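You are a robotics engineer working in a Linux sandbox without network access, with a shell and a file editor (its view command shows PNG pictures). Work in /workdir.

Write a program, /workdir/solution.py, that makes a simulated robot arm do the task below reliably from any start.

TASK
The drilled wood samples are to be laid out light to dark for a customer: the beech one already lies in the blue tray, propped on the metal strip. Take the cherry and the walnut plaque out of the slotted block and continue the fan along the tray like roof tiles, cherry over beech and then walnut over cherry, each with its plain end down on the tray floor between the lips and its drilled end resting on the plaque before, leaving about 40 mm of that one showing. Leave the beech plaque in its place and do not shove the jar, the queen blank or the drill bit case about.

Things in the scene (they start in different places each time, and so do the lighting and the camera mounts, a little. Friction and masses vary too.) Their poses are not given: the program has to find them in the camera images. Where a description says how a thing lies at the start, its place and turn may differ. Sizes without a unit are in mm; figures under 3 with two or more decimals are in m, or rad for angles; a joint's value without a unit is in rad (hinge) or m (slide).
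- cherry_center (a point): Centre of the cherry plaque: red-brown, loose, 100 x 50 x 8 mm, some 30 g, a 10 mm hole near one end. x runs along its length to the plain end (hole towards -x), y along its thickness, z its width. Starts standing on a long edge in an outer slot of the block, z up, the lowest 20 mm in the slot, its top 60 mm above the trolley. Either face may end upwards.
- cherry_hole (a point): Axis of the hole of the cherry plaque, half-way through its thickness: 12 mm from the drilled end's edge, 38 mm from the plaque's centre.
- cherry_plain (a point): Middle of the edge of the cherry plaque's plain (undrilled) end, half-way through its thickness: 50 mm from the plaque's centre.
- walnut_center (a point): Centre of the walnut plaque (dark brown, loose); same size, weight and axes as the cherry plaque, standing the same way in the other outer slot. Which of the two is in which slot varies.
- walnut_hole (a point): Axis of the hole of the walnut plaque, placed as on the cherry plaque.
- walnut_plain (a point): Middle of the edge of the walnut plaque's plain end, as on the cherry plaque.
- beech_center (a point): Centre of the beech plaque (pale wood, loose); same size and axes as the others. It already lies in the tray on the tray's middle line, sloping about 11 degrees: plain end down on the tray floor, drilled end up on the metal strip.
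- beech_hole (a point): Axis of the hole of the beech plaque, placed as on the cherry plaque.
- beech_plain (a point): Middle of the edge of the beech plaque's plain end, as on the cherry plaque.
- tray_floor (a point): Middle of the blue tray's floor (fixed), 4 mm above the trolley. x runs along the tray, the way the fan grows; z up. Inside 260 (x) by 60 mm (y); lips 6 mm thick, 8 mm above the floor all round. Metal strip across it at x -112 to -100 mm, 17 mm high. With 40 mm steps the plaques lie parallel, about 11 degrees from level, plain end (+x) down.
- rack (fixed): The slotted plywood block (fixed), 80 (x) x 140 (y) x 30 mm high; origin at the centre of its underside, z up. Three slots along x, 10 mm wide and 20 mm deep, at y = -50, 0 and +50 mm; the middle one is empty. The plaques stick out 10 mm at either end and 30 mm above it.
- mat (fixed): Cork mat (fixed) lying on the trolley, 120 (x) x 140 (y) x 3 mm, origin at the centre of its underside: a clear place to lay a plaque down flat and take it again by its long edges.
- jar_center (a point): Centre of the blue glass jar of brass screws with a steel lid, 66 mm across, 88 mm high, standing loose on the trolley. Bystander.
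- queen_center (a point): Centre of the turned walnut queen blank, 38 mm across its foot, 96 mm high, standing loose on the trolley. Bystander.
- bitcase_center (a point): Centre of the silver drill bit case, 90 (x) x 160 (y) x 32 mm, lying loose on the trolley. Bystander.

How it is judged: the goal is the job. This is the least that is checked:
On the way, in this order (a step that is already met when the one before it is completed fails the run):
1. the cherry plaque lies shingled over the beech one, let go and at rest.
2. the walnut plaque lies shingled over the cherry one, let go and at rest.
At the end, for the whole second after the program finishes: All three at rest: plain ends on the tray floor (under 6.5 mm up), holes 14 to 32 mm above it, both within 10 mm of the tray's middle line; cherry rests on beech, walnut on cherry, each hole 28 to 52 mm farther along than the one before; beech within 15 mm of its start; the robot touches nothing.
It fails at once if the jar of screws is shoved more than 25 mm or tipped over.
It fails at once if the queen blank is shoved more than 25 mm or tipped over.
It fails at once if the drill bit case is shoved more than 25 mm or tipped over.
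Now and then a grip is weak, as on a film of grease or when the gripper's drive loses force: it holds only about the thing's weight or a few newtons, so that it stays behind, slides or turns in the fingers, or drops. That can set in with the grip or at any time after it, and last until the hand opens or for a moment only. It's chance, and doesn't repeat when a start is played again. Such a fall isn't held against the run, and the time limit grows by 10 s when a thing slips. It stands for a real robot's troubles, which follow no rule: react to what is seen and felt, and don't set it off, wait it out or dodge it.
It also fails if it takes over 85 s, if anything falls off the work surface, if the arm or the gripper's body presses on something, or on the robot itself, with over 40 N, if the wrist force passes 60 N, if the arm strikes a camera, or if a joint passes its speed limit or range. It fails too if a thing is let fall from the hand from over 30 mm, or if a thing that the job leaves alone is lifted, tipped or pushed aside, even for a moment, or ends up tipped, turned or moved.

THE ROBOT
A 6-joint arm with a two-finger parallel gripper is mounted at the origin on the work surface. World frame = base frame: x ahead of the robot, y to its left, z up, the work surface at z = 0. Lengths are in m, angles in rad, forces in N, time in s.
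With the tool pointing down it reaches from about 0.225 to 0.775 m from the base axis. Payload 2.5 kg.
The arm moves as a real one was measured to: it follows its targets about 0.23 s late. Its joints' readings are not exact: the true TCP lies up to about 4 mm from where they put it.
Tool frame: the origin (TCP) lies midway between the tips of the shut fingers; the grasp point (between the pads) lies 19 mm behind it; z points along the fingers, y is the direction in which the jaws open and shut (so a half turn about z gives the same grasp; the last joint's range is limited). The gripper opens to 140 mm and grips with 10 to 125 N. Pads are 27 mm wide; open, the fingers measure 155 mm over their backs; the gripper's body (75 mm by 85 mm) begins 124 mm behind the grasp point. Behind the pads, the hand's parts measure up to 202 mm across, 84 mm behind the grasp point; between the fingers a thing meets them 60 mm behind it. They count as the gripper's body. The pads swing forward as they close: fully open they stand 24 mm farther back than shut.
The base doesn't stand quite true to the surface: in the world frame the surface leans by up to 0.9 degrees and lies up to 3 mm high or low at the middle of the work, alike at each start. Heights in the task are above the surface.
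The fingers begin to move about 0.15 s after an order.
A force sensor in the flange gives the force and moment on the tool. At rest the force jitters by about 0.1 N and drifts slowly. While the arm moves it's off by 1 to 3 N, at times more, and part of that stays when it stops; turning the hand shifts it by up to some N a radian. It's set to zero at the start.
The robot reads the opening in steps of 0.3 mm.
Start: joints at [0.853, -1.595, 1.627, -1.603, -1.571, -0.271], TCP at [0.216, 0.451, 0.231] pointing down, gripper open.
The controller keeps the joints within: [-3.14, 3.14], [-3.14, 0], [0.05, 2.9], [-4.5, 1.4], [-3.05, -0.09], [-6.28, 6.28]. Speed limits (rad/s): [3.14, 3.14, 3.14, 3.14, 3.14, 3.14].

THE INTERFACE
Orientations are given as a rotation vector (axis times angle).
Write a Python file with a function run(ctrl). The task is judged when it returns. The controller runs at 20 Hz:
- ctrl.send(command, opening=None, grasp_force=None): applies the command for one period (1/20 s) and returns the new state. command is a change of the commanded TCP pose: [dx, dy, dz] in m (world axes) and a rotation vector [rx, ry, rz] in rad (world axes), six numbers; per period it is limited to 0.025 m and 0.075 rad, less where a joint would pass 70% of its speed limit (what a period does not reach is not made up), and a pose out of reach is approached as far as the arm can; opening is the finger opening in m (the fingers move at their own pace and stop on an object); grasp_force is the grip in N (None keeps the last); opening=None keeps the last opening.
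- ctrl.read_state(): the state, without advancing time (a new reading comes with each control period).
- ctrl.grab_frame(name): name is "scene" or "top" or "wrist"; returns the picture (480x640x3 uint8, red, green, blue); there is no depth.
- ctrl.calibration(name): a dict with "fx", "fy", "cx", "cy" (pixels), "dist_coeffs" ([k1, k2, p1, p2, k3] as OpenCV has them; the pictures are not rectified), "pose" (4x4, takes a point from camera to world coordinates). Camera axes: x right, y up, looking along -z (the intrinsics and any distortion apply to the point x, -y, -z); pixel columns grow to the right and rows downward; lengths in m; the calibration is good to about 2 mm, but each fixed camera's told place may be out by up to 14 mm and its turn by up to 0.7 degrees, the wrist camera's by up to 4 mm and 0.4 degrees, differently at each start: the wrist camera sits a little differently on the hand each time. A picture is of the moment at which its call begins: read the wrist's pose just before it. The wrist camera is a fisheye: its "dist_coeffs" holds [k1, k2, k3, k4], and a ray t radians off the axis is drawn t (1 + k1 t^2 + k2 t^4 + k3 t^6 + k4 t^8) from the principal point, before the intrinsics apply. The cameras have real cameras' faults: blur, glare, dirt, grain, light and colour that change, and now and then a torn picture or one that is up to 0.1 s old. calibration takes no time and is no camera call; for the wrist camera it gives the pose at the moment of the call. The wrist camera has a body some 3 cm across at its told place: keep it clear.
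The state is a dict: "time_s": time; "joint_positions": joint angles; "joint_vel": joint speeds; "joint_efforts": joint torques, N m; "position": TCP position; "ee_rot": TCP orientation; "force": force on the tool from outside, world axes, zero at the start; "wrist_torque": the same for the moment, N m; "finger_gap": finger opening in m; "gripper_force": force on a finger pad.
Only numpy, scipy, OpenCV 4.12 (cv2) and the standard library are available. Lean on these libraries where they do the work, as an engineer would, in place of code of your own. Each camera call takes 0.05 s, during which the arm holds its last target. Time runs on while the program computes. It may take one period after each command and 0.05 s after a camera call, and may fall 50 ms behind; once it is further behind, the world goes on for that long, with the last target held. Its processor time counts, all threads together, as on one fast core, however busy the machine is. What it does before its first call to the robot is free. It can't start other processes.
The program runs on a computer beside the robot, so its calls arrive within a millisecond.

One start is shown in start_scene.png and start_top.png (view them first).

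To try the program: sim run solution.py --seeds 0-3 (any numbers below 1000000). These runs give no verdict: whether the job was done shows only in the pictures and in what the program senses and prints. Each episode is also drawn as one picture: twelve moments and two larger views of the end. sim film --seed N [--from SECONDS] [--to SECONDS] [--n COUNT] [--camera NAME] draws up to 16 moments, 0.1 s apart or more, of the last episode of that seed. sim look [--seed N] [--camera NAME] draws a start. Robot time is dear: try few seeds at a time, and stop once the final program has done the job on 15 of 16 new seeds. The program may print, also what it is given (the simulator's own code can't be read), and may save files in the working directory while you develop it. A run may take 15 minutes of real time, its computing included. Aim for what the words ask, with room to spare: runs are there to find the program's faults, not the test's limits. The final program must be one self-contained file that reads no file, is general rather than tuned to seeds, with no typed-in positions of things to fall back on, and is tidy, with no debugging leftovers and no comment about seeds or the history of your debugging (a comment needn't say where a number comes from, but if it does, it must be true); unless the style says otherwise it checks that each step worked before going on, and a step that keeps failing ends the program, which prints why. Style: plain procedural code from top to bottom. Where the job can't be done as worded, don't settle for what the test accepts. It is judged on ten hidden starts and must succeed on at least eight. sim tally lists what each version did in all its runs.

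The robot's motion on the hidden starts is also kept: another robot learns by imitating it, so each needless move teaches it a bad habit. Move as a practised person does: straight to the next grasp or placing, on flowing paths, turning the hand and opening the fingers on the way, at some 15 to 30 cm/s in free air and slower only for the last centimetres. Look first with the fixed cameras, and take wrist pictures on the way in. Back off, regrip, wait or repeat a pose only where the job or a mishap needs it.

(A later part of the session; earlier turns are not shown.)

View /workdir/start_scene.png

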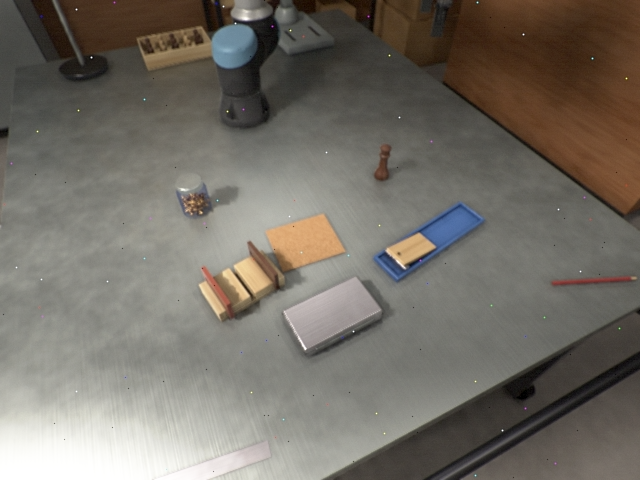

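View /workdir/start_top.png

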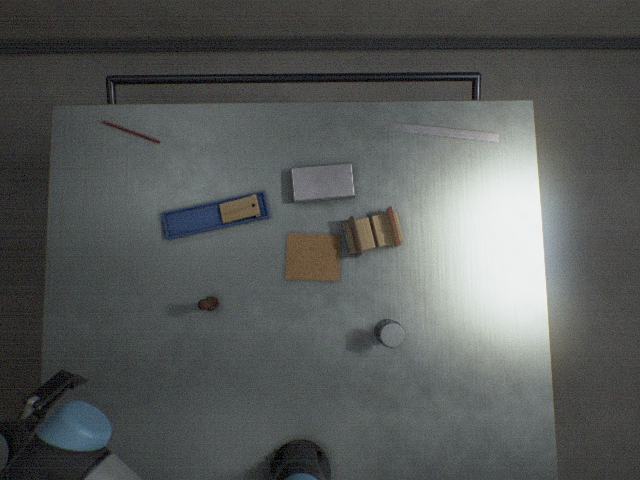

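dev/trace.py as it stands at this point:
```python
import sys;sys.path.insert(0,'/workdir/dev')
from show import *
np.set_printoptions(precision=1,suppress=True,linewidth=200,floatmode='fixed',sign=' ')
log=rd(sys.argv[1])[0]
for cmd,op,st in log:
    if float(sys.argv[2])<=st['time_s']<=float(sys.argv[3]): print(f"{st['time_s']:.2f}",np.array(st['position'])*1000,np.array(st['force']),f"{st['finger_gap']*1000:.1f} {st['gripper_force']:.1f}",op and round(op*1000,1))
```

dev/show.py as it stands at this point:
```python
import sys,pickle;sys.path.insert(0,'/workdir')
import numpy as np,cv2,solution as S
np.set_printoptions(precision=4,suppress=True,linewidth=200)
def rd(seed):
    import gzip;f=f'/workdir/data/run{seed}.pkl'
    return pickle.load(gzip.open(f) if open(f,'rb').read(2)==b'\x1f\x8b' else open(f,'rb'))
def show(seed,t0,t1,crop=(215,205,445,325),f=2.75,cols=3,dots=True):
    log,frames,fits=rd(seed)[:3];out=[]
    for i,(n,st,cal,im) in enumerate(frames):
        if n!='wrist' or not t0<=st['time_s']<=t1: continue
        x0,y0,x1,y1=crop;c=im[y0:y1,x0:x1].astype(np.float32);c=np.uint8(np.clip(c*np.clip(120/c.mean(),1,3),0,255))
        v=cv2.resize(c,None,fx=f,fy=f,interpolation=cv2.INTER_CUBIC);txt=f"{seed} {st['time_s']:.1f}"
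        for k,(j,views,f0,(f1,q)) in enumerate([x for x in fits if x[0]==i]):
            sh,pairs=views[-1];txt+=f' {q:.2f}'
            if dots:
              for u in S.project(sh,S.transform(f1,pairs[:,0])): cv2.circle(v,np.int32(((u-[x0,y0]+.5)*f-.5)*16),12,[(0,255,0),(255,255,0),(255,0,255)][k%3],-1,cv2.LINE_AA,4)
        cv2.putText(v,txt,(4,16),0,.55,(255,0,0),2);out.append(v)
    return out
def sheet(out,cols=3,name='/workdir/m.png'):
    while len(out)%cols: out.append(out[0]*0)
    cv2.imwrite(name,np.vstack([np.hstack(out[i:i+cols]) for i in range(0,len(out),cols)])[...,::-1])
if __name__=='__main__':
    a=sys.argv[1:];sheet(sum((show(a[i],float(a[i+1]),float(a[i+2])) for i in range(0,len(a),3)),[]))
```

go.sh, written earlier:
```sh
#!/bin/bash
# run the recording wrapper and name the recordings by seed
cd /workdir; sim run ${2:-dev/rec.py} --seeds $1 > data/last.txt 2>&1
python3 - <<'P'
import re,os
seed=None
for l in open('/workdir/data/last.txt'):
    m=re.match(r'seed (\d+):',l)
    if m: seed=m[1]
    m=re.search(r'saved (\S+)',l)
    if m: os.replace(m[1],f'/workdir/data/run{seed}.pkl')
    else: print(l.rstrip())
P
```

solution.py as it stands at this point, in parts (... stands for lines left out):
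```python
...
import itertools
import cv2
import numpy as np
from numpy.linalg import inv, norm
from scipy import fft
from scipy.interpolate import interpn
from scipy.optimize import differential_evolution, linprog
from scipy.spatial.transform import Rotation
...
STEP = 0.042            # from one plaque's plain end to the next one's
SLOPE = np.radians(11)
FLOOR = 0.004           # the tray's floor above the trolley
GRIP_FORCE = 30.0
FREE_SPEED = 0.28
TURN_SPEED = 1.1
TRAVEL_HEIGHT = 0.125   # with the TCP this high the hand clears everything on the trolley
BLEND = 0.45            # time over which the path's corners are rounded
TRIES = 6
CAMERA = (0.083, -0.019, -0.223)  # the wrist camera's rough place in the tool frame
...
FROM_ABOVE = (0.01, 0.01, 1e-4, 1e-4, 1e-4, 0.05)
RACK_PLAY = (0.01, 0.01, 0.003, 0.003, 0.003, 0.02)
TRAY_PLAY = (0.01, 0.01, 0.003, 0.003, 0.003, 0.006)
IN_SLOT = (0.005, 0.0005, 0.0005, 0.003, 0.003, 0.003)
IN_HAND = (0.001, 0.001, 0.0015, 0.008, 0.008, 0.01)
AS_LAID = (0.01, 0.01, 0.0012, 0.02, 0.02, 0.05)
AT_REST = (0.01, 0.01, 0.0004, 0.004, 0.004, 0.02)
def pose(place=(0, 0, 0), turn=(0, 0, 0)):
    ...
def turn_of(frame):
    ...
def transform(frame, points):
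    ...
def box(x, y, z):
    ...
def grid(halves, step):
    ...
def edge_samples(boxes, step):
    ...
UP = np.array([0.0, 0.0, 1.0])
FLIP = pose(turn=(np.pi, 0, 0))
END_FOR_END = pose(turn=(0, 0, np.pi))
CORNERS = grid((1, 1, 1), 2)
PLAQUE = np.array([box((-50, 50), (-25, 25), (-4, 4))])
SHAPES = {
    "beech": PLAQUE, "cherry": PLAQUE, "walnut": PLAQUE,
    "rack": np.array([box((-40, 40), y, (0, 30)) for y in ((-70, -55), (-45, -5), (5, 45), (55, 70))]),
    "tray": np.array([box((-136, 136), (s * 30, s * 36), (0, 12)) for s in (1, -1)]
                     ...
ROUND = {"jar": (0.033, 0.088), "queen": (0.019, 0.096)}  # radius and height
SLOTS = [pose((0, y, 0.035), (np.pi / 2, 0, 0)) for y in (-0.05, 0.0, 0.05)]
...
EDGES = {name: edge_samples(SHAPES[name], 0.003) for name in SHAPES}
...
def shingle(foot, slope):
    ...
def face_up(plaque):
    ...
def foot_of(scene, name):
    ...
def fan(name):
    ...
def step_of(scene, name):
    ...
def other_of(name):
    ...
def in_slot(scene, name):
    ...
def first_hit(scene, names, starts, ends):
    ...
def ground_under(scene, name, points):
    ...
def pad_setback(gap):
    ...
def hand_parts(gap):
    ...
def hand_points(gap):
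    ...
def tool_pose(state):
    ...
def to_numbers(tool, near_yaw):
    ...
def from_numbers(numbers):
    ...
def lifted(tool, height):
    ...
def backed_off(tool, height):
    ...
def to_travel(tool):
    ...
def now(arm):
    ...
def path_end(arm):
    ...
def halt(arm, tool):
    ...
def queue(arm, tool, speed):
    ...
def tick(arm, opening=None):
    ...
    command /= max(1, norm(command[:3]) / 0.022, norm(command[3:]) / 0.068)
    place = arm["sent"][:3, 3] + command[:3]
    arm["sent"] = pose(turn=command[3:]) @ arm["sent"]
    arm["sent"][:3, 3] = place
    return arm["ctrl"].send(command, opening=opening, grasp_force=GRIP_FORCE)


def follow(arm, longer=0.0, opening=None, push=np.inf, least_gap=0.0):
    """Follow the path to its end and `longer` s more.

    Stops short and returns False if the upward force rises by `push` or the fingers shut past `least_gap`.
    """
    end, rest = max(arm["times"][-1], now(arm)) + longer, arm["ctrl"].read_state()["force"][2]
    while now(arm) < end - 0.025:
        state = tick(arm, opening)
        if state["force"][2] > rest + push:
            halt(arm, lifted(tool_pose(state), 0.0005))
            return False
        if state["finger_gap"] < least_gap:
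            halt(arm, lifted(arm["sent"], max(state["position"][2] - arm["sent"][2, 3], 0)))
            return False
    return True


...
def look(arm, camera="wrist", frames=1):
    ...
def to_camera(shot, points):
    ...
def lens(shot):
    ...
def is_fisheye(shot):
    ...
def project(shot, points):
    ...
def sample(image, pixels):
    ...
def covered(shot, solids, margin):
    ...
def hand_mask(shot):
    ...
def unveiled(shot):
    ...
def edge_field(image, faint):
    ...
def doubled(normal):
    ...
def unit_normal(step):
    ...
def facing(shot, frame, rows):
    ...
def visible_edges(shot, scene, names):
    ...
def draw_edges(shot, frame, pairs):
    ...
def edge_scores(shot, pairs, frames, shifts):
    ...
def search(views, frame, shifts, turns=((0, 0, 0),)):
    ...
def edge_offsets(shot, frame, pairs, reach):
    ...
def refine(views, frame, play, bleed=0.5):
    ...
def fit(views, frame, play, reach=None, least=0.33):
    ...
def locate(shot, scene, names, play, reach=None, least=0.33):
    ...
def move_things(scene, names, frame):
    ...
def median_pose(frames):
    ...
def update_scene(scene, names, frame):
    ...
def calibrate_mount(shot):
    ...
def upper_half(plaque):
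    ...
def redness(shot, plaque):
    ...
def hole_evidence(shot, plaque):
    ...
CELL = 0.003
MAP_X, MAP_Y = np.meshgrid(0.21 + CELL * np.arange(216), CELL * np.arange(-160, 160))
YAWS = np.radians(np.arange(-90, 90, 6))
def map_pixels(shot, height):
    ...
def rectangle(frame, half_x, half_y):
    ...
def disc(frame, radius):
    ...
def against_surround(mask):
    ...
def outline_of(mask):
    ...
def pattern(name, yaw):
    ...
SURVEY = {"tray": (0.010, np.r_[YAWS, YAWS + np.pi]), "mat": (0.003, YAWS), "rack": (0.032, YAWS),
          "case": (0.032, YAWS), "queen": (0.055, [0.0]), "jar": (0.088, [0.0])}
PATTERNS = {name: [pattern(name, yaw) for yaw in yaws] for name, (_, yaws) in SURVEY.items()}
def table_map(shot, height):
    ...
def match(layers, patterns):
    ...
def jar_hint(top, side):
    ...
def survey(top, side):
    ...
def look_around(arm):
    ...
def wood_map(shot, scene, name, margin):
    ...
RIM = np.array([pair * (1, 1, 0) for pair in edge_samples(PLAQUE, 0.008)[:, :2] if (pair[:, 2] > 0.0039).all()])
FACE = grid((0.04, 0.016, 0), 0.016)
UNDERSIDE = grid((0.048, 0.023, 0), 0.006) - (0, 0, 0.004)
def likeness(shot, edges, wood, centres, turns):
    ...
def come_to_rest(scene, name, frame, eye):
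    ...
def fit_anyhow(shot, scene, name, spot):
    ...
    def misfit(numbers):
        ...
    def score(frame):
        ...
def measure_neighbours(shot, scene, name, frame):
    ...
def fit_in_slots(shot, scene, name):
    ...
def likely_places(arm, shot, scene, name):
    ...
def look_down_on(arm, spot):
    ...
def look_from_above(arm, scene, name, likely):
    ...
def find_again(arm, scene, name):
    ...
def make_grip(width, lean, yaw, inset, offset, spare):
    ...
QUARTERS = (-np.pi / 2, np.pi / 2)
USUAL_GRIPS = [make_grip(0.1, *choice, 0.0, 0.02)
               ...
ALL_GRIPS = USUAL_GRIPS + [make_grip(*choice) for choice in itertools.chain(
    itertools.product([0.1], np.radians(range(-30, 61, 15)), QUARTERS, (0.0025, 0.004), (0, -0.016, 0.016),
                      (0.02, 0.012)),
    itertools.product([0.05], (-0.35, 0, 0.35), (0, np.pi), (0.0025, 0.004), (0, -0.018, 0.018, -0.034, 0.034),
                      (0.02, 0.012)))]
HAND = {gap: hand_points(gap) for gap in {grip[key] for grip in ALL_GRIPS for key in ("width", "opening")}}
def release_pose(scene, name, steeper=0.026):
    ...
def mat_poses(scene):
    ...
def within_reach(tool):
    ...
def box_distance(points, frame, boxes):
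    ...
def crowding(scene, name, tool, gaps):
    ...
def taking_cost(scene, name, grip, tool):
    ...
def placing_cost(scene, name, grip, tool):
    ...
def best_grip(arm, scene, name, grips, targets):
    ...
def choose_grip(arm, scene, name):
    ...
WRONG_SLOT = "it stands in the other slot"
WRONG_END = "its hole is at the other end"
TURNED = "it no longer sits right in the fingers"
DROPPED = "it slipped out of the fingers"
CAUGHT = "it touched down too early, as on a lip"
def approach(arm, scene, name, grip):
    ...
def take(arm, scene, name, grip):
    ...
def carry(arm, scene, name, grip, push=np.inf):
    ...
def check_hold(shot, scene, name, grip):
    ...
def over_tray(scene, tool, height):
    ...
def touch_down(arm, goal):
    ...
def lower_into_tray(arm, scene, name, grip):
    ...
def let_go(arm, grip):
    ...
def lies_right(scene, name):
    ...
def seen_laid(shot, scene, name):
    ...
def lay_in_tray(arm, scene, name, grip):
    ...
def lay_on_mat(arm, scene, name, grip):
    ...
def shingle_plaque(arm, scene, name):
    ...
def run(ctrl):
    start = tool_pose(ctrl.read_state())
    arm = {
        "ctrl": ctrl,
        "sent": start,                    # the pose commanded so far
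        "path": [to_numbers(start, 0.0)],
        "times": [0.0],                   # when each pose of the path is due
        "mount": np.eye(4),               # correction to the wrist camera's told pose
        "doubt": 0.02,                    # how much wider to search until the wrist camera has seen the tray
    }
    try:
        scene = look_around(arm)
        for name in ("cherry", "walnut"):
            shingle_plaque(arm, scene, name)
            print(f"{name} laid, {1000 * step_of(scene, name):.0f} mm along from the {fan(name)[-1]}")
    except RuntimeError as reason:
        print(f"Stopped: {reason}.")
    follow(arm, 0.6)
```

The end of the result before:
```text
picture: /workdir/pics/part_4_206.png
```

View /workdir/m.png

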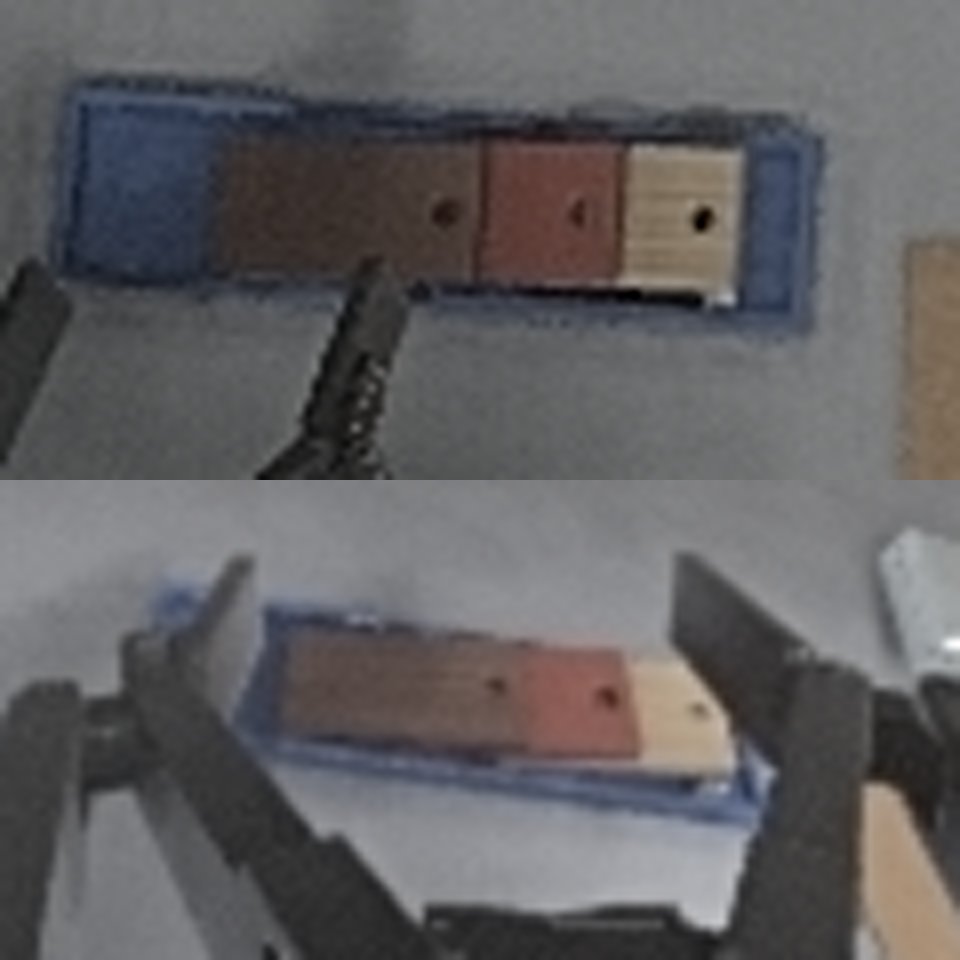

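```bash
cd /workdir && dev/go.sh 206
```

View /workdir/pics/part_4_206.png

```text
seed 206: ran (33.73 s, 0.93 s of it while the program computed)
  peaks (forces smoothed over 0.04 s; joint_speed as a share of its limit): {'wrist_N': 20.34, 'joint_speed': 0.66}
  printed:
     0.68 survey mount [-2.8  0.7 -1.9] [657.3 249.2  -0. ] [ 592.4 -249.2   -0. ] [666.6 248.7   0.7]
     0.68 plan cherry direct 120 lean 45 [ 0.  -0.7  0.7] cost 0.0 0 0
     4.58 approach [ 594.2 -254.3    3.8] [ 594.5 -255.1    1.9] [ 594.5 -255.1    1.3] [ 594.5 -254.8    1.3] hole 0.55 0.68 0.61 0.79
    10.18 touch 0.7
    10.18 lower [663.8 247.    0.4] [663.9 247.2   0.9] [664.1 247.3   0.6] [664.1 247.2   0.6] hold [-0.2 -0.3  0.4] [-0.1 -0.1  0.6] [-0.2 -0.2  0.1] [-0.  -0.2  0.2]
    10.97 laid True q 0.62 0.70 foot [28.3  1.3  3.8] [ 0.1 10.8  1.3] hole 1.5
    10.97 cherry laid, 43 mm along from the beech
    10.97 plan walnut direct 120 lean 45 [ 0.  -0.7  0.7] cost 0.0 0 0
    14.03 approach [ 594.8 -255.7    0.9] [ 594.3 -255.2    0.9] [ 594.2 -254.5    1.2] [ 594.1 -254.     1.5] hole 0.98 0.48 0.73 0.53
    19.88 touch 1.8
    19.88 lower [663.5 245.6   0.9] [663.6 247.1   1.3] [663.5 246.7   0.9] [663.5 247.    1. ] hold [-1.8  1.  -1.1] [-1.5  1.3 -1.3] [-1.7  1.1 -1.2] [-1.5  1.1 -1.2]
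    20.68 laid False q 0.56 0.71 foot [77.3  3.4  2.9] [ 0.1 11.   0.7] hole 1.62
    22.23 laid False q 0.72 0.67 foot [77.8  5.7  2.4] [ 0.6 11.1  1.4] hole 2.52
    22.23 walnut: it does not seem to lie right
    24.43 anyhow [663. 297.] [664.5 276.3  17.6  -0.  -10.2 -95. ] 1.36
    24.43 plan walnut direct 120 lean 5 [ 0.  -1.   0.1] cost 0.11 0.63 0
    26.58 approach [666.3 246.9   1.4] [664.8 276.2  17.6] [665.7 277.   17.4] [664.7 277.4  17.3] [664.2 276.4  17.5] hole -2.6 1.39 2.08 2.44 2.37
    30.83 touch 1.4
    30.83 lower [665.9 247.2   0.8] [665.9 247.3   1. ] [665.9 247.2   0.9] [665.9 247.2   0.7] hold [-0.7 -0.5 -0.5] [-0.6 -0.6 -0.4] [-0.7 -0.5 -0.2] [-0.5 -0.9  0.2]
    31.63 laid True q 0.77 0.80 foot [76.1  1.7  2.4] [ 0.7 11.1  1.8] hole 1.64
    31.63 walnut laid, 48 mm along from the cherry
seed 206 drawn, picture: /workdir/pics/film_64_206.png
1 run
```

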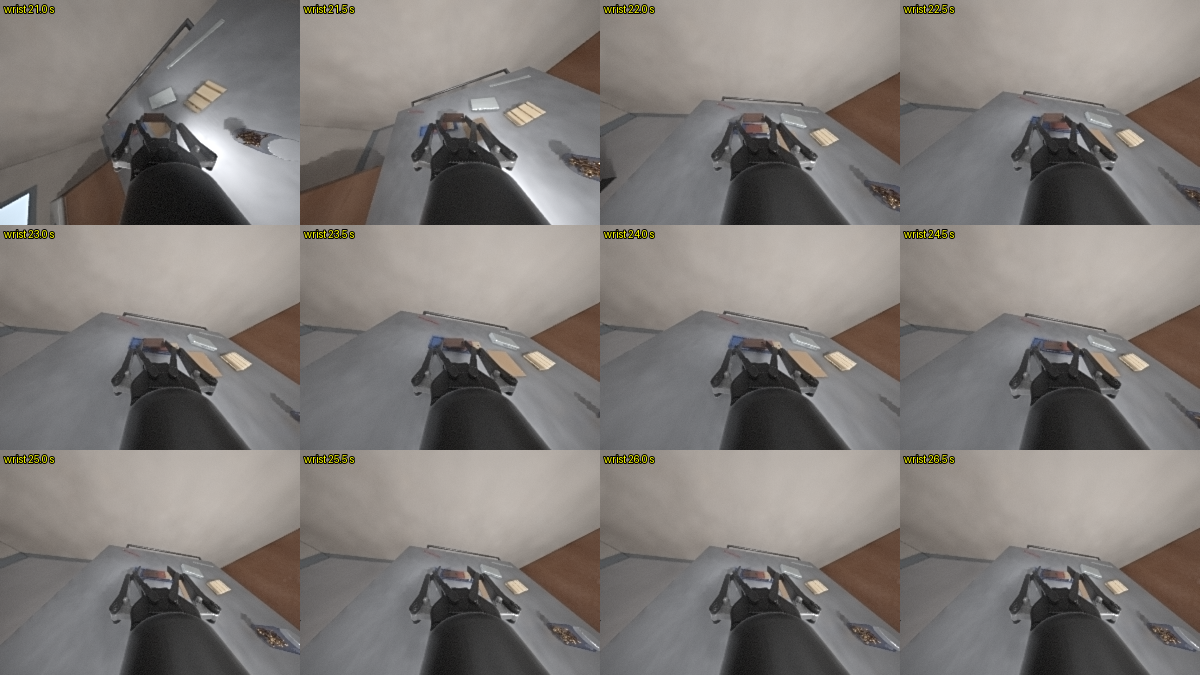

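```bash
cd /workdir && python3 dev/trace.py 206 19.4 20.5; python3 - <<'E'
import sys;sys.path.insert(0,'dev')
from show import *
o=[]
for a,b in ((18.5,19.3),(20.5,20.7),(22,22.3),(29.5,30.2),(31.5,31.7),(10.8,11)):
    k=dict(crop=(240,185,440,305),f=4.5)
    o+=show(206,a,b,**k)[-1:]
sheet(o,2)
E
```

View /workdir/m.png

```text
19.43 [ 681.6  271.4   25.3] [ 1.9 -0.0 -0.1] 98.1 32.8 None
19.48 [ 681.6  271.4   24.0] [ 1.0 -0.2  0.2] 98.1 32.8 None
19.52 [ 681.5  271.4   22.9] [ 2.4 -0.2 -0.5] 98.1 32.8 None
19.57 [ 681.6  271.4   21.9] [ 2.5  0.6  0.3] 98.1 32.8 None
19.62 [ 681.6  271.4   21.0] [ 1.7  0.2  0.3] 98.1 32.8 None
19.68 [ 681.6  271.5   20.2] [ 2.0  0.2  0.2] 98.1 32.8 None
19.73 [ 681.6  271.5   19.5] [ 1.8  0.1 -0.5] 98.1 32.8 None
19.77 [ 681.6  271.5   18.8] [ 1.7  0.2 -0.1] 98.1 32.8 None
19.82 [ 681.6  271.5   18.1] [ 1.4  0.4 -0.3] 98.1 32.9 None
19.88 [ 681.7  271.5   17.6] [-0.7  0.1  3.9] 98.1 35.5 None
19.93 [ 681.8  271.6   17.3] [-4.9 -0.5  8.6] 98.1 39.0 114.0
19.98 [ 681.9  271.8   17.3] [-6.9 -2.8 10.1] 98.1 41.0 114.0
20.02 [ 682.1  272.3   17.7] [-1.8 -4.8  6.3] 98.1 38.6 114.0
20.07 [ 682.2  273.4   17.7] [ 1.6  0.7 -0.1] 108.0 0.0 None
20.12 [ 682.1  274.2   17.9] [ 2.0 -0.1  0.9] 113.8 0.0 None
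20.18 [ 682.1  274.8   18.6] [ 2.0 -0.8  1.1] 114.1 0.0 None
20.23 [ 681.9  275.3   19.6] [ 2.1  0.2  0.1] 114.1 0.0 None
20.27 [ 681.7  275.7   21.1] [ 1.7  0.7  0.2] 114.1 0.0 None
20.32 [ 681.2  276.0   23.1] [ 2.0  0.7 -0.1] 114.1 0.0 None
20.38 [ 680.6  276.3   25.8] [ 1.6  0.2 -1.1] 114.1 0.0 None
20.43 [ 679.7  276.6   29.3] [ 2.2  0.3 -0.6] 114.1 0.0 None
20.48 [ 678.7  277.0   33.6] [ 3.1  1.5 -0.3] 114.1 0.0 None
```

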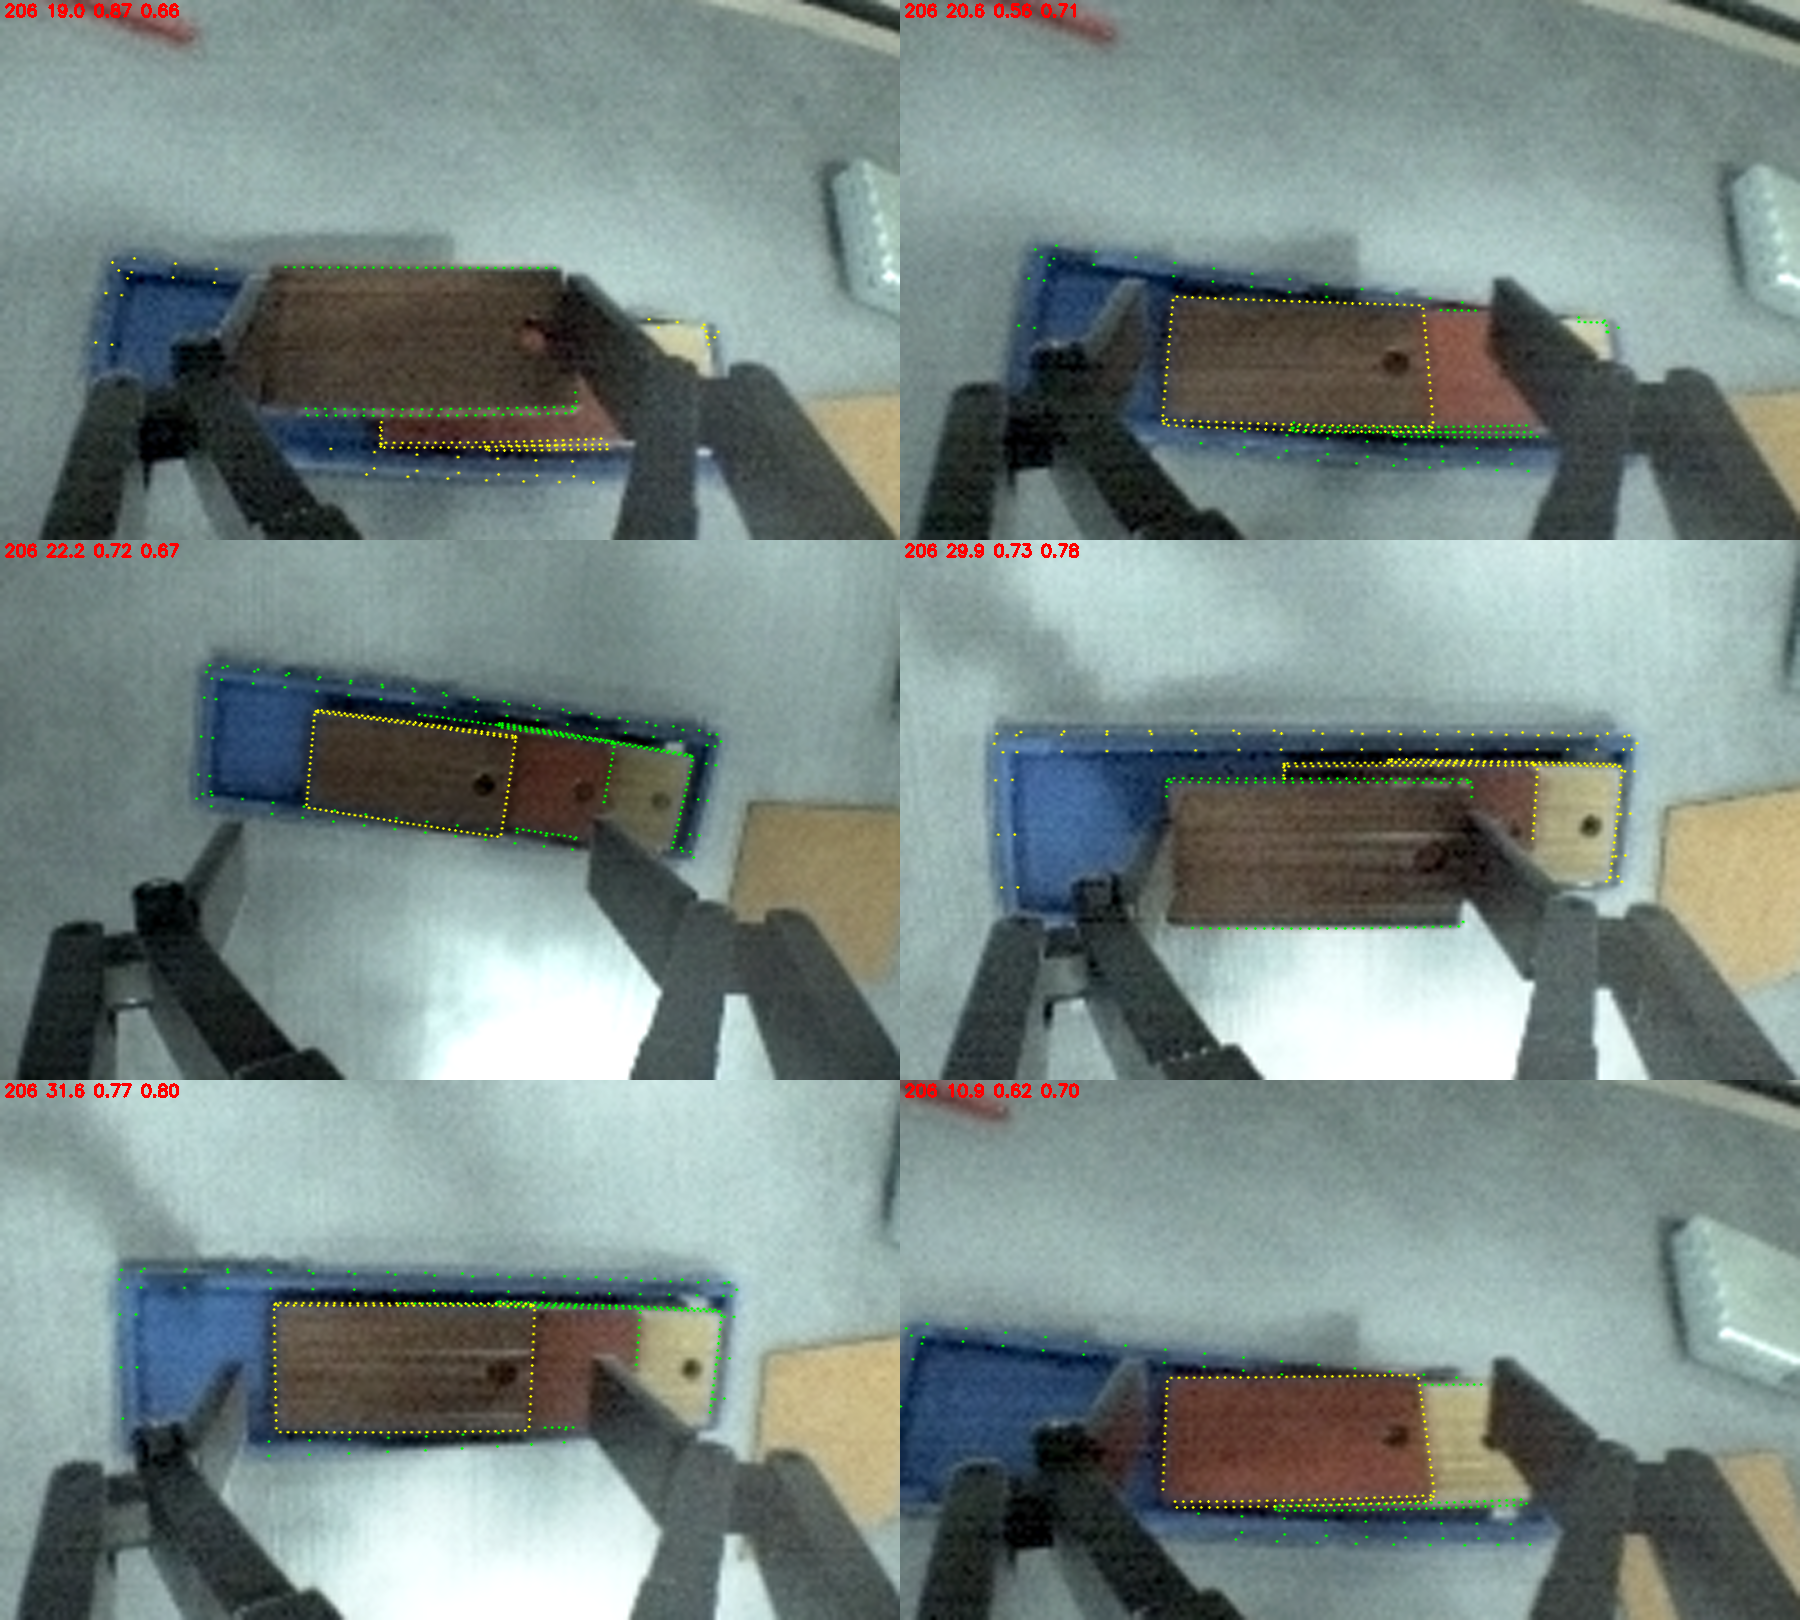

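```bash
cd /workdir && cat > dev/lag.py <<'E'
import sys;sys.path.insert(0,'/workdir/dev')
from show import *
from scipy.optimize import least_squares
np.set_printoptions(precision=1,suppress=True,linewidth=220,floatmode='fixed',sign=' ')
R=S.Rotation
def load(seed):
    log,fr=rd(seed)[:2];T=S.tool_pose(fr[0][1]);t=[];P=[];A=[];Q=[];V=[]
    for c,op,st in log:
        p=T[:3,3]+c[:3];T=S.pose(turn=c[3:])@T;T[:3,3]=p;t.append(st['time_s']);P.append(T.copy());A.append(S.tool_pose(st));V.append(st['joint_vel']);Q.append(st['joint_positions'])
    return np.array(t),np.array(P),np.array(A),np.array(Q),np.array(V)
def pred(t,P,d,tau):
    ages=np.arange(0,1,.01)+.005;w=np.exp(-ages/tau);w/=w.sum()
    return np.stack([np.interp(t[:,None]-d-ages,t,P[:,k,3])@w for k in range(3)],1)
if __name__=='__main__':
  t,P,A,Q,V=load(22);r=least_squares(lambda x:(pred(t,P,*x)-A[:,:3,3]).ravel()*1000,[.05,.12]);print(r.x*1000,abs(r.fun).max(),r.fun.std())
  for seed in (16,17,18,20,21,22,24,102,206):
    t,P,A,Q,V=load(seed);e=(A[:,:3,3]-pred(t,P,*r.x))*1000;v=np.r_[0,np.linalg.norm(np.diff(A[:,:3,3],axis=0),axis=1)/np.diff(t)]
    slow=(v<.12)&(t>2);print(seed,'max',abs(e).max(0),'slow',abs(e[slow]).max(0),'end',e[-1],np.degrees(S.turn_of(A[-1]@np.linalg.inv(P[-1]))),abs(V).max(0))
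  for i in range(len(t)):
    if 15.5<t[i]<19.2 and i%2: print(f'{t[i]:.2f}',e[i],Q[i],V[i])
E
python3 dev/lag.py
```

```text
[  90.9  131.8] 3.366917515011253 0.9241981252872861
16 max [ 4.0  2.4  3.7] slow [ 0.8  0.8  1.4] end [ 0.1  0.1  0.2] [ 0.0 -0.0  0.0] [ 1.1  0.9  1.2  1.4  1.2  0.6]
17 max [ 2.4  2.6  3.7] slow [ 0.5  0.7  1.4] end [ 0.1  0.1  0.2] [ 0.0 -0.0  0.0] [ 1.1  0.9  1.2  1.3  1.1  0.6]
18 max [ 4.0  1.6  4.2] slow [ 1.2  0.7  4.1] end [ 0.2  0.0  0.1] [ 0.0 -0.0 -0.0] [ 1.2  1.0  1.4  1.4  1.2  1.1]
20 max [ 4.9  2.3  3.4] slow [ 1.9  1.1  2.3] end [-0.0 -0.0  0.0] [-0.0 -0.0  0.0] [ 1.0  1.1  1.6  1.8  1.0  0.9]
21 max [ 3.7  1.8  3.5] slow [ 3.7  1.2  2.7] end [ 0.1  0.1  0.2] [ 0.0 -0.0  0.0] [ 1.1  0.8  1.3  1.8  1.2  0.7]
22 max [ 2.5  1.8  3.4] slow [ 1.0  0.9  1.3] end [ 0.2  0.1  0.2] [ 0.0 -0.0  0.0] [ 1.0  1.0  1.5  1.3  1.0  0.6]
24 max [ 3.8  2.2  3.3] slow [ 3.8  1.3  3.0] end [-0.0  0.0 -0.0] [-0.0 -0.0  0.0] [ 1.0  0.7  1.1  1.7  1.1  0.7]
102 max [ 2.5  2.4  3.7] slow [ 0.6  1.0  1.2] end [ 0.1  0.1  0.2] [ 0.0 -0.0  0.0] [ 1.1  1.0  1.6  1.2  1.1  0.6]
206 max [ 5.1  5.7  3.4] slow [ 4.4  5.7  2.6] end [ 1.0  4.6  1.0] [ 0.2 -0.5  1.0] [ 1.0  1.2  2.0  1.6  1.0  0.6]
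15.53 [ 0.7  1.9  0.2] [-0.8 -0.6  0.7 -1.0 -1.2  0.4] [ 0.0 -0.0 -0.0  0.1  0.0 -0.0]
15.62 [ 0.7  2.0  0.1] [-0.8 -0.6  0.7 -1.0 -1.2  0.4] [ 0.0 -0.0 -0.1  0.1  0.0 -0.0]
15.72 [ 0.7  2.4  0.3] [-0.8 -0.6  0.7 -1.0 -1.2  0.4] [ 0.0 -0.0 -0.2  0.2  0.0 -0.0]
15.82 [ 0.8  4.2  0.9] [-0.8 -0.6  0.7 -1.0 -1.2  0.4] [ 0.0 -0.0 -0.3  0.3  0.0  0.0]
15.93 [ 1.0  4.3  0.8] [-0.8 -0.6  0.6 -0.9 -1.2  0.4] [ 0.0 -0.0 -0.4  0.4  0.0 -0.0]
16.02 [ 1.1  4.3  0.6] [-0.8 -0.6  0.6 -0.9 -1.2  0.4] [ 0.0 -0.1 -0.2  0.3  0.0 -0.0]
16.12 [ 1.3  4.3  0.3] [-0.8 -0.6  0.6 -0.9 -1.2  0.4] [ 0.1 -0.4  0.3 -0.1  0.1 -0.1]
16.23 [ 1.7  3.9  0.4] [-0.8 -0.7  0.7 -0.9 -1.2  0.4] [ 0.1 -0.7  0.9 -0.6  0.1 -0.2]
16.32 [ 2.5  2.9  1.0] [-0.8 -0.7  0.8 -1.0 -1.2  0.3] [ 0.2 -0.9  1.4 -1.1  0.1 -0.2]
16.43 [ 3.3  2.4  1.5] [-0.8 -0.8  0.9 -1.1 -1.2  0.3] [ 0.3 -0.9  1.5 -1.2  0.1 -0.2]
16.52 [ 3.6  2.5  1.6] [-0.8 -0.9  1.1 -1.3 -1.1  0.3] [ 0.3 -0.9  1.4 -1.3  0.1 -0.2]
16.62 [ 3.7  2.8  1.3] [-0.7 -1.0  1.2 -1.4 -1.1  0.3] [ 0.3 -0.8  1.3 -1.3  0.1 -0.1]
16.73 [ 3.5  3.2  0.9] [-0.7 -1.1  1.3 -1.5 -1.1  0.3] [ 0.4 -0.8  1.2 -1.3  0.0 -0.1]
16.82 [ 3.3  3.5  0.5] [-0.7 -1.2  1.4 -1.7 -1.1  0.3] [ 0.4 -0.7  1.1 -1.3 -0.0 -0.0]
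16.93 [ 3.2  3.8  0.1] [-0.6 -1.2  1.6 -1.8 -1.1  0.3] [ 0.5 -0.6  1.0 -1.3 -0.1  0.0]
17.02 [ 3.0  4.0 -0.3] [-0.6 -1.3  1.6 -1.9 -1.1  0.3] [ 0.5 -0.5  0.9 -1.3 -0.2  0.0]
17.12 [ 2.8  4.1 -0.7] [-0.5 -1.3  1.7 -2.0 -1.2  0.3] [ 0.6 -0.4  0.8 -1.2 -0.3  0.1]
17.23 [ 2.7  4.1 -1.1] [-0.4 -1.4  1.8 -2.2 -1.2  0.3] [ 0.7 -0.3  0.7 -1.2 -0.4  0.1]
17.32 [ 2.5  4.1 -1.5] [-0.4 -1.4  1.9 -2.3 -1.2  0.3] [ 0.7 -0.2  0.5 -1.2 -0.5  0.1]
17.43 [ 2.4  4.1 -1.7] [-0.3 -1.4  1.9 -2.4 -1.3  0.3] [ 0.8 -0.1  0.4 -1.1 -0.6  0.1]
17.52 [ 2.4  3.9 -1.9] [-0.2 -1.4  1.9 -2.5 -1.4  0.3] [ 0.8  0.0  0.3 -1.0 -0.7  0.1]
17.62 [ 2.4  3.8 -2.1] [-0.1 -1.4  2.0 -2.6 -1.4  0.3] [ 0.9  0.1  0.2 -0.9 -0.8  0.0]
17.73 [ 2.6  3.6 -2.0] [-0.0 -1.4  2.0 -2.7 -1.5  0.3] [ 0.9  0.2  0.1 -0.8 -0.9 -0.0]
17.82 [ 2.8  3.3 -1.7] [ 0.0 -1.4  2.0 -2.7 -1.6  0.3] [ 0.9  0.3 -0.0 -0.7 -0.9 -0.1]
17.93 [ 3.0  3.1 -1.5] [ 0.1 -1.3  2.0 -2.8 -1.7  0.3] [ 0.9  0.4 -0.1 -0.6 -1.0 -0.1]
18.02 [ 3.2  2.9 -1.2] [ 0.2 -1.3  2.0 -2.9 -1.8  0.3] [ 0.8  0.5 -0.2 -0.5 -1.0 -0.2]
18.12 [ 3.2  2.9 -0.8] [ 0.3 -1.2  1.9 -2.9 -1.9  0.3] [ 0.7  0.5 -0.2 -0.4 -0.8 -0.2]
18.27 [ 2.2  3.6  1.1] [ 0.4 -1.2  1.9 -3.0 -2.0  0.2] [ 0.4  0.4 -0.1 -0.4 -0.5 -0.1]
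18.38 [ 1.8  4.3  1.6] [ 0.4 -1.1  1.9 -3.0 -2.0  0.2] [ 0.2  0.4 -0.0 -0.4 -0.2 -0.1]
18.52 [ 1.2  4.8  1.9] [ 0.4 -1.1  1.9 -3.0 -2.1  0.2] [ 0.1  0.2  0.0 -0.3 -0.1 -0.0]
18.62 [ 1.1  4.8  1.6] [ 0.4 -1.1  1.9 -3.1 -2.1  0.2] [ 0.0  0.2  0.0 -0.2 -0.0 -0.0]
18.77 [ 0.9  4.6  1.0] [ 0.4 -1.1  1.9 -3.1 -2.1  0.2] [ 0.0  0.1  0.0 -0.1  0.0 -0.0]
18.88 [ 0.9  4.5  1.4] [ 0.4 -1.0  1.9 -3.1 -2.1  0.2] [ 0.0  0.1  0.0 -0.1  0.0  0.0]
18.98 [ 0.9  4.5  1.1] [ 0.4 -1.0  1.9 -3.1 -2.1  0.2] [ 0.0  0.1  0.0 -0.1  0.0  0.0]
19.12 [ 0.8  4.5  1.2] [ 0.4 -1.0  1.9 -3.1 -2.1  0.2] [ 0.0  0.1  0.0 -0.1 -0.0  0.0]
```

```bash
cd /workdir && cat > dev/lag2.py <<'E'
import sys;sys.path.insert(0,'/workdir/dev')
from lag import *
from numpy.linalg import norm,inv
import cv2
def res(D,d,tau):
    t,P,A,C=D;age=t[:,None]-t[None,:];W=np.where((age>=0)&(age<1.5),np.exp(-np.maximum(age-d,0)/tau),0);pend=W@C
    return np.c_[A[:,:3,3]-P[:,:3,3],R.from_matrix(A[:,:3,:3]@P[:,:3,:3].transpose(0,2,1)).as_rotvec()]+pend,pend
DS={}
for s in (12,15,16,17,18,19,20,21,22,23,24,102,206):
    t,P,A,Q,V=load(s);log=rd(s)[0];DS[s]=(t,P,A,np.array([c for c,*_ in log])),np.array([norm(st['force']) for *_,st in log])
r=least_squares(lambda x:np.concatenate([(res(DS[s][0],*x)[0]*[1e3,1e3,1e3,200,200,200]).ravel() for s in (16,17,22,24)]),[.07,.13]);print(r.x*1000)
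for s,(D,F) in DS.items():
    e,p=res(D,*r.x);act=norm(p[:,:3],axis=1)+.2*norm(p[:,3:],axis=1);m=norm(e[:,:3],axis=1)+.2*norm(e[:,3:],axis=1)
    print(s,[f'{m[(act>=a)&(act<b)&(F<8)].max(initial=0)*1000:.1f}' for a,b in ((0,.003),(.003,.01),(.01,.03),(.03,.06),(.06,1))],'contact',f'{m[F>=8].max(initial=0)*1000:.1f}', 'excess',f'{((m-.1*act)[F<8]).max()*1000:.1f}')
E
python3 dev/lag2.py
```

```text
[  61.8  135.0]
12 ['0.8', '1.5', '3.5', '5.3', '5.4'] contact 1.5 excess 0.8
15 ['0.9', '1.2', '1.8', '3.0', '3.3'] contact 2.0 excess 0.8
16 ['2.2', '0.8', '1.5', '4.6', '7.4'] contact 3.6 excess 2.0
17 ['0.8', '0.7', '1.3', '3.9', '6.8'] contact 1.7 excess 0.7
18 ['0.7', '0.7', '1.4', '4.2', '6.6'] contact 1.5 excess 0.6
19 ['1.3', '1.4', '3.3', '4.1', '6.6'] contact 1.8 excess 1.2
20 ['1.1', '0.8', '3.3', '3.8', '6.5'] contact 5.8 excess 1.2
21 ['0.9', '1.7', '3.7', '5.6', '5.9'] contact 1.9 excess 1.3
22 ['0.6', '0.7', '1.4', '3.6', '5.7'] contact 1.8 excess 0.4
23 ['1.0', '0.7', '1.0', '2.5', '6.1'] contact 6.1 excess 1.0
24 ['0.9', '2.1', '4.2', '6.1', '5.9'] contact 1.7 excess 1.8
102 ['0.7', '0.7', '1.6', '4.0', '6.5'] contact 1.5 excess 0.6
206 ['9.0', '9.5', '10.3', '12.2', '9.1'] contact 9.4 excess 8.9
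```

```bash
cd /workdir && python3 - <<'E'
s=open('solution.py').read()
def rep(a,b):
    global s
    assert s.count(a)==1,(s.count(a),a)
    s=s.replace(a,b)
def between(a,b,new):
    global s
    i=s.index(a);j=s.index(b,i);s=s[:i]+new+s[j:]
between('def tick(','def follow(','''def change_to(goal, start):
    """The six-number command that takes one pose to another."""
    return np.r_[goal[:3, 3] - start[:3, 3], turn_of(goal @ inv(start))]


def changed(tool, command):
    return pose(tool[:3, 3] + command[:3], turn_of(pose(turn=command[3:]) @ tool))


def extent(command):
    return norm(command[:3]) + 0.2 * norm(command[3:])


def correct_sent(arm, state):
    """The controller drops what its joints can't reach in a period. In free air, the hand's pose shows that."""
    pending = sum(command * np.exp(-max(state["time_s"] - time - DELAY, 0) / LAG)
                  for time, command in arm["commands"][-25:])
    error = change_to(tool_pose(state), arm["sent"]) + pending
    if state["position"][2] > 0.035 and extent(error) > 0.0015 + 0.11 * extent(pending):
        arm["sent"] = changed(arm["sent"], error)


def tick(arm, opening=None):
    """Send one period of the path, its corners rounded by a moving average."""
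    moments = now(arm) + 0.05 - np.linspace(0, BLEND, 15)
    goal = from_numbers([np.average(np.interp(moments, arm["times"], values), weights=np.hanning(17)[1:-1])
                         for values in np.transpose(arm["path"])])
    command = change_to(goal, arm["sent"])
    command /= max(1, norm(command[:3]) / 0.022, norm(command[3:]) / 0.068)
    state = arm["ctrl"].send(command, opening=opening, grasp_force=GRIP_FORCE)
    arm["sent"] = changed(arm["sent"], command)
    arm["commands"].append((state["time_s"], command))
    correct_sent(arm, state)
    return state


''')
rep('''TRIES = 6
''','''DELAY, LAG = 0.062, 0.135  # the arm follows its commands with this dead time and time constant
TRIES = 6
''')
rep('''        "path": [to_numbers(start, 0.0)],
''','''        "commands": [],
        "path": [to_numbers(start, 0.0)],
''')
open('solution.py','w').write(s)
s=open('dev/rec.py').read()
s=s.replace("    if hook:","""    cs=S.correct_sent
    def cs2(arm,st):
        a=arm['sent'];cs(arm,st)
        if arm['sent'] is not a: e=S.change_to(arm['sent'],a);say('resync',e[:3]*1000,np.degrees(e[3:]))
    S.correct_sent=cs2
    if hook:""")
open('dev/rec.py','w').write(s)
E
dev/go.sh 206,100
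```

```text
seed 206: ran (22.75 s, 0.25 s of it while the program computed)
  peaks (forces smoothed over 0.04 s; joint_speed as a share of its limit): {'wrist_N': 12.19, 'joint_speed': 0.66}
  printed:
     0.59 survey mount [-2.8  0.7 -2. ] [657.3 249.2  -0. ] [ 592.4 -249.2   -0. ] [666.6 248.7   0.9]
     0.59 plan cherry direct 120 lean 45 [ 0.  -0.7  0.7] cost 0.0 0 0
     4.49 approach [ 594.6 -255.3    3.8] [ 594.7 -255.8    0.4] [ 594.3 -254.6    1.1] [ 594.4 -254.6    1.2] hole 0.23 0.71 0.7 1.09
    10.14 touch 0.2
    10.14 lower [663.6 246.9   0.8] [663.8 247.    1.2] [664.  247.3   1. ] [663.9 247.2   1.1] hold [0.3 0.  0.2] [0.4 0.2 0.1] [ 0.3 -0.1 -0.5] [ 0.5  0.  -0.3]
    10.94 laid True q 0.66 0.72 foot [27.3  0.6  3.7] [ 0.2 10.9  0.7] hole 1.59
    10.94 cherry laid, 42 mm along from the beech
    10.94 plan walnut direct 120 lean 45 [ 0.  -0.7  0.7] cost 0.0 0 0
    13.29 resync [ 4.7 -1.4  1.4] [-0.3 -0.6  0.2]
    13.54 resync [-2.8  3.9 -1.1] [-0.1 -0.2  0.1]
    13.99 approach [ 594.  -253.9   -0.4] [ 593.9 -253.4    0.5] [ 593.8 -253.8    0.6] [ 594.4 -254.4    1.4] hole 0.76 0.42 0.53 0.53
    19.89 touch 0.8
    19.89 lower [663.4 247.9   1.5] [663.7 247.7   1.4] [663.7 248.1   1.5] [663.7 247.9   1.5] hold [-0.1  1.1 -1. ] [-0.2  1.  -1.1] [-0.1  1.1 -1. ] [-0.2  1.2 -0.9]
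    20.69 laid True q 0.63 0.68 foot [72.4  3.3  3.5] [-0.3 11.  -0.1] hole 2.06
    20.69 walnut laid, 45 mm along from the cherry
    21.09 resync [-0.6  2.1  0.7] [-0.1 -0.1  0.1]
seed 100: ran (21.84 s, 0.24 s of it while the program computed)
  peaks (forces smoothed over 0.04 s; joint_speed as a share of its limit): {'wrist_N': 16.57, 'joint_speed': 0.62}
  printed:
     0.59 survey mount [ 1.5  1.1 -0.5] [614.5 177.6   0. ] [ 594.  -229.4   -0. ] [621.6 193.9   1.3]
     0.59 plan cherry direct 120 lean 45 [ 0.  -0.7  0.7] cost 0.0 0 0
     4.34 approach [ 598.  -211.3    0.1] [ 598.4 -213.3   -0.4] [ 598.4 -213.1    1.4] [ 598.5 -212.9    1.5] hole 0.58 0.74 0.72 0.74
     9.94 touch -0.0
     9.94 lower [620.7 195.8   1.2] [620.8 196.    1.2] [620.8 195.8   1.3] [620.9 195.8   1.4] hold [-0.5 -0.3 -0.2] [-0.6 -0.1 -0.1] [-0.2  0.1 -0.3] [-0.2  0.  -0.4]
    10.74 laid True q 0.62 0.59 foot [27.7  1.2  3.9] [-0.1 11.3  1.1] hole 0.7
    10.74 cherry laid, 42 mm along from the beech
    10.74 plan walnut direct 120 lean 45 [ 0.  -0.7  0.7] cost 0.0 0 0
    13.49 approach [ 597.9 -211.2   -0.5] [ 598.  -212.4    0.7] [ 598.2 -212.4    1.2] [ 598.4 -212.9    2. ] hole -0.19 0.55 1.02 0.98
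    18.99 touch 1.2
    18.99 lower [620.3 194.9   1.5] [620.3 195.4   0.2] [620.5 196.2   0. ] [620.4 196.3   0.3] hold [ 0.3 -0.1  0.2] [ 0.4 -0.   0.2] [0.5 0.2 0.2] [0.6 0.1 0.1]
    19.79 laid True q 0.45 0.44 foot [70.3 -0.7  4.1] [-0.3 10.9 -1.2] hole 0.84
    19.79 walnut laid, 43 mm along from the cherry
seed 100 drawn, picture: /workdir/pics/film_66_100.png
seed 206 drawn, picture: /workdir/pics/film_66_206.png
2 run
```

```bash
cd /workdir && cat >> dev/lag2.py <<'E'
print('tracking residual at the end of each descent')
for s,(D,F) in DS.items():
    if s==206: continue
    e,p=res(D,.062,.135);act=norm(p[:,:3],axis=1)+.2*norm(p[:,3:],axis=1);z=D[2][:,2,3];est=np.zeros(6);row=[];mx=0
    for i in range(1,len(z)):
        if z[i]>.035 and act[i]<.025 and p[i,2]<0: est+=.3*(e[i]-est);mx=max(mx,norm(est[:3]))
        if z[i]<=.035<z[i-1]: row.append(np.r_[est[:3]*1000,np.degrees(norm(est[3:]))])
    print(s,*row[:5],round(mx*1000,1))
E
python3 dev/lag2.py | sed -n '/tracking/,$p'
```

```text
tracking residual at the end of each descent
12 [ 0.0 -0.0 -0.1  0.0] [-0.0  0.0 -0.0  0.0] [-0.0  0.0 -0.1  0.0] [ 0.0 -0.0 -0.1  0.0] [ 0.0 -0.0 -0.2  0.0] 0.9
15 [ 0.0 -0.0 -0.1  0.0] [ 0.0 -0.0 -0.0  0.0] [ 0.1  0.1 -0.2  0.0] [ 0.0 -0.0 -0.0  0.0] [ 0.1  0.1 -0.2  0.0] 0.4
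16 [ 0.1 -0.1 -0.1  0.0] [ 0.1  0.1 -0.2  0.0] [ 0.0 -0.1 -0.1  0.0] [ 0.1  0.1 -0.2  0.0] 0.4
17 [ 0.0 -0.1 -0.1  0.0] [ 0.1  0.1 -0.2  0.0] [ 0.0 -0.1 -0.1  0.0] [ 0.1  0.1 -0.2  0.0] 0.4
18 [ 0.0 -0.1 -0.1  0.0] [ 0.1  0.1 -0.2  0.0] [ 0.1 -0.0 -0.1  0.0] [ 0.0 -0.0 -0.1  0.0] [ 0.1  0.1 -0.1  0.0] 0.4
19 [ 0.0 -0.1 -0.1  0.0] [ 0.0  0.0 -0.1  0.0] [ 0.1  0.0 -0.1  0.0] [ 0.1 -0.0 -0.1  0.0] [ 0.1  0.1 -0.1  0.0] 0.4
20 [ 0.1 -0.1 -0.1  0.0] 0.5
21 [ 0.0 -0.0 -0.1  0.0] [ 0.1  0.1 -0.2  0.0] [ 0.0 -0.0 -0.1  0.0] [ 0.0 -0.0 -0.1  0.0] [ 0.0 -0.1 -0.2  0.0] 1.0
22 [ 0.1 -0.1 -0.1  0.0] [ 0.1  0.1 -0.2  0.0] [ 0.0 -0.0 -0.1  0.0] [ 0.1  0.1 -0.2  0.0] 0.4
23 [ 0.0 -0.0 -0.1  0.0] [ 0.1  0.1 -0.2  0.0] [ 0.0 -0.0 -0.1  0.0] [ 0.1  0.1 -0.2  0.0] 0.4
24 [ 0.0 -0.1 -0.1  0.0] [ 0.1  0.0 -0.2  0.0] [ 0.0 -0.1 -0.1  0.0] [ 0.1  0.1 -0.2  0.0] 0.4
102 [ 0.0 -0.0 -0.1  0.0] [ 0.1  0.1 -0.2  0.0] [ 0.1 -0.1 -0.1  0.0] [ 0.1  0.1 -0.2  0.0] 0.4
```

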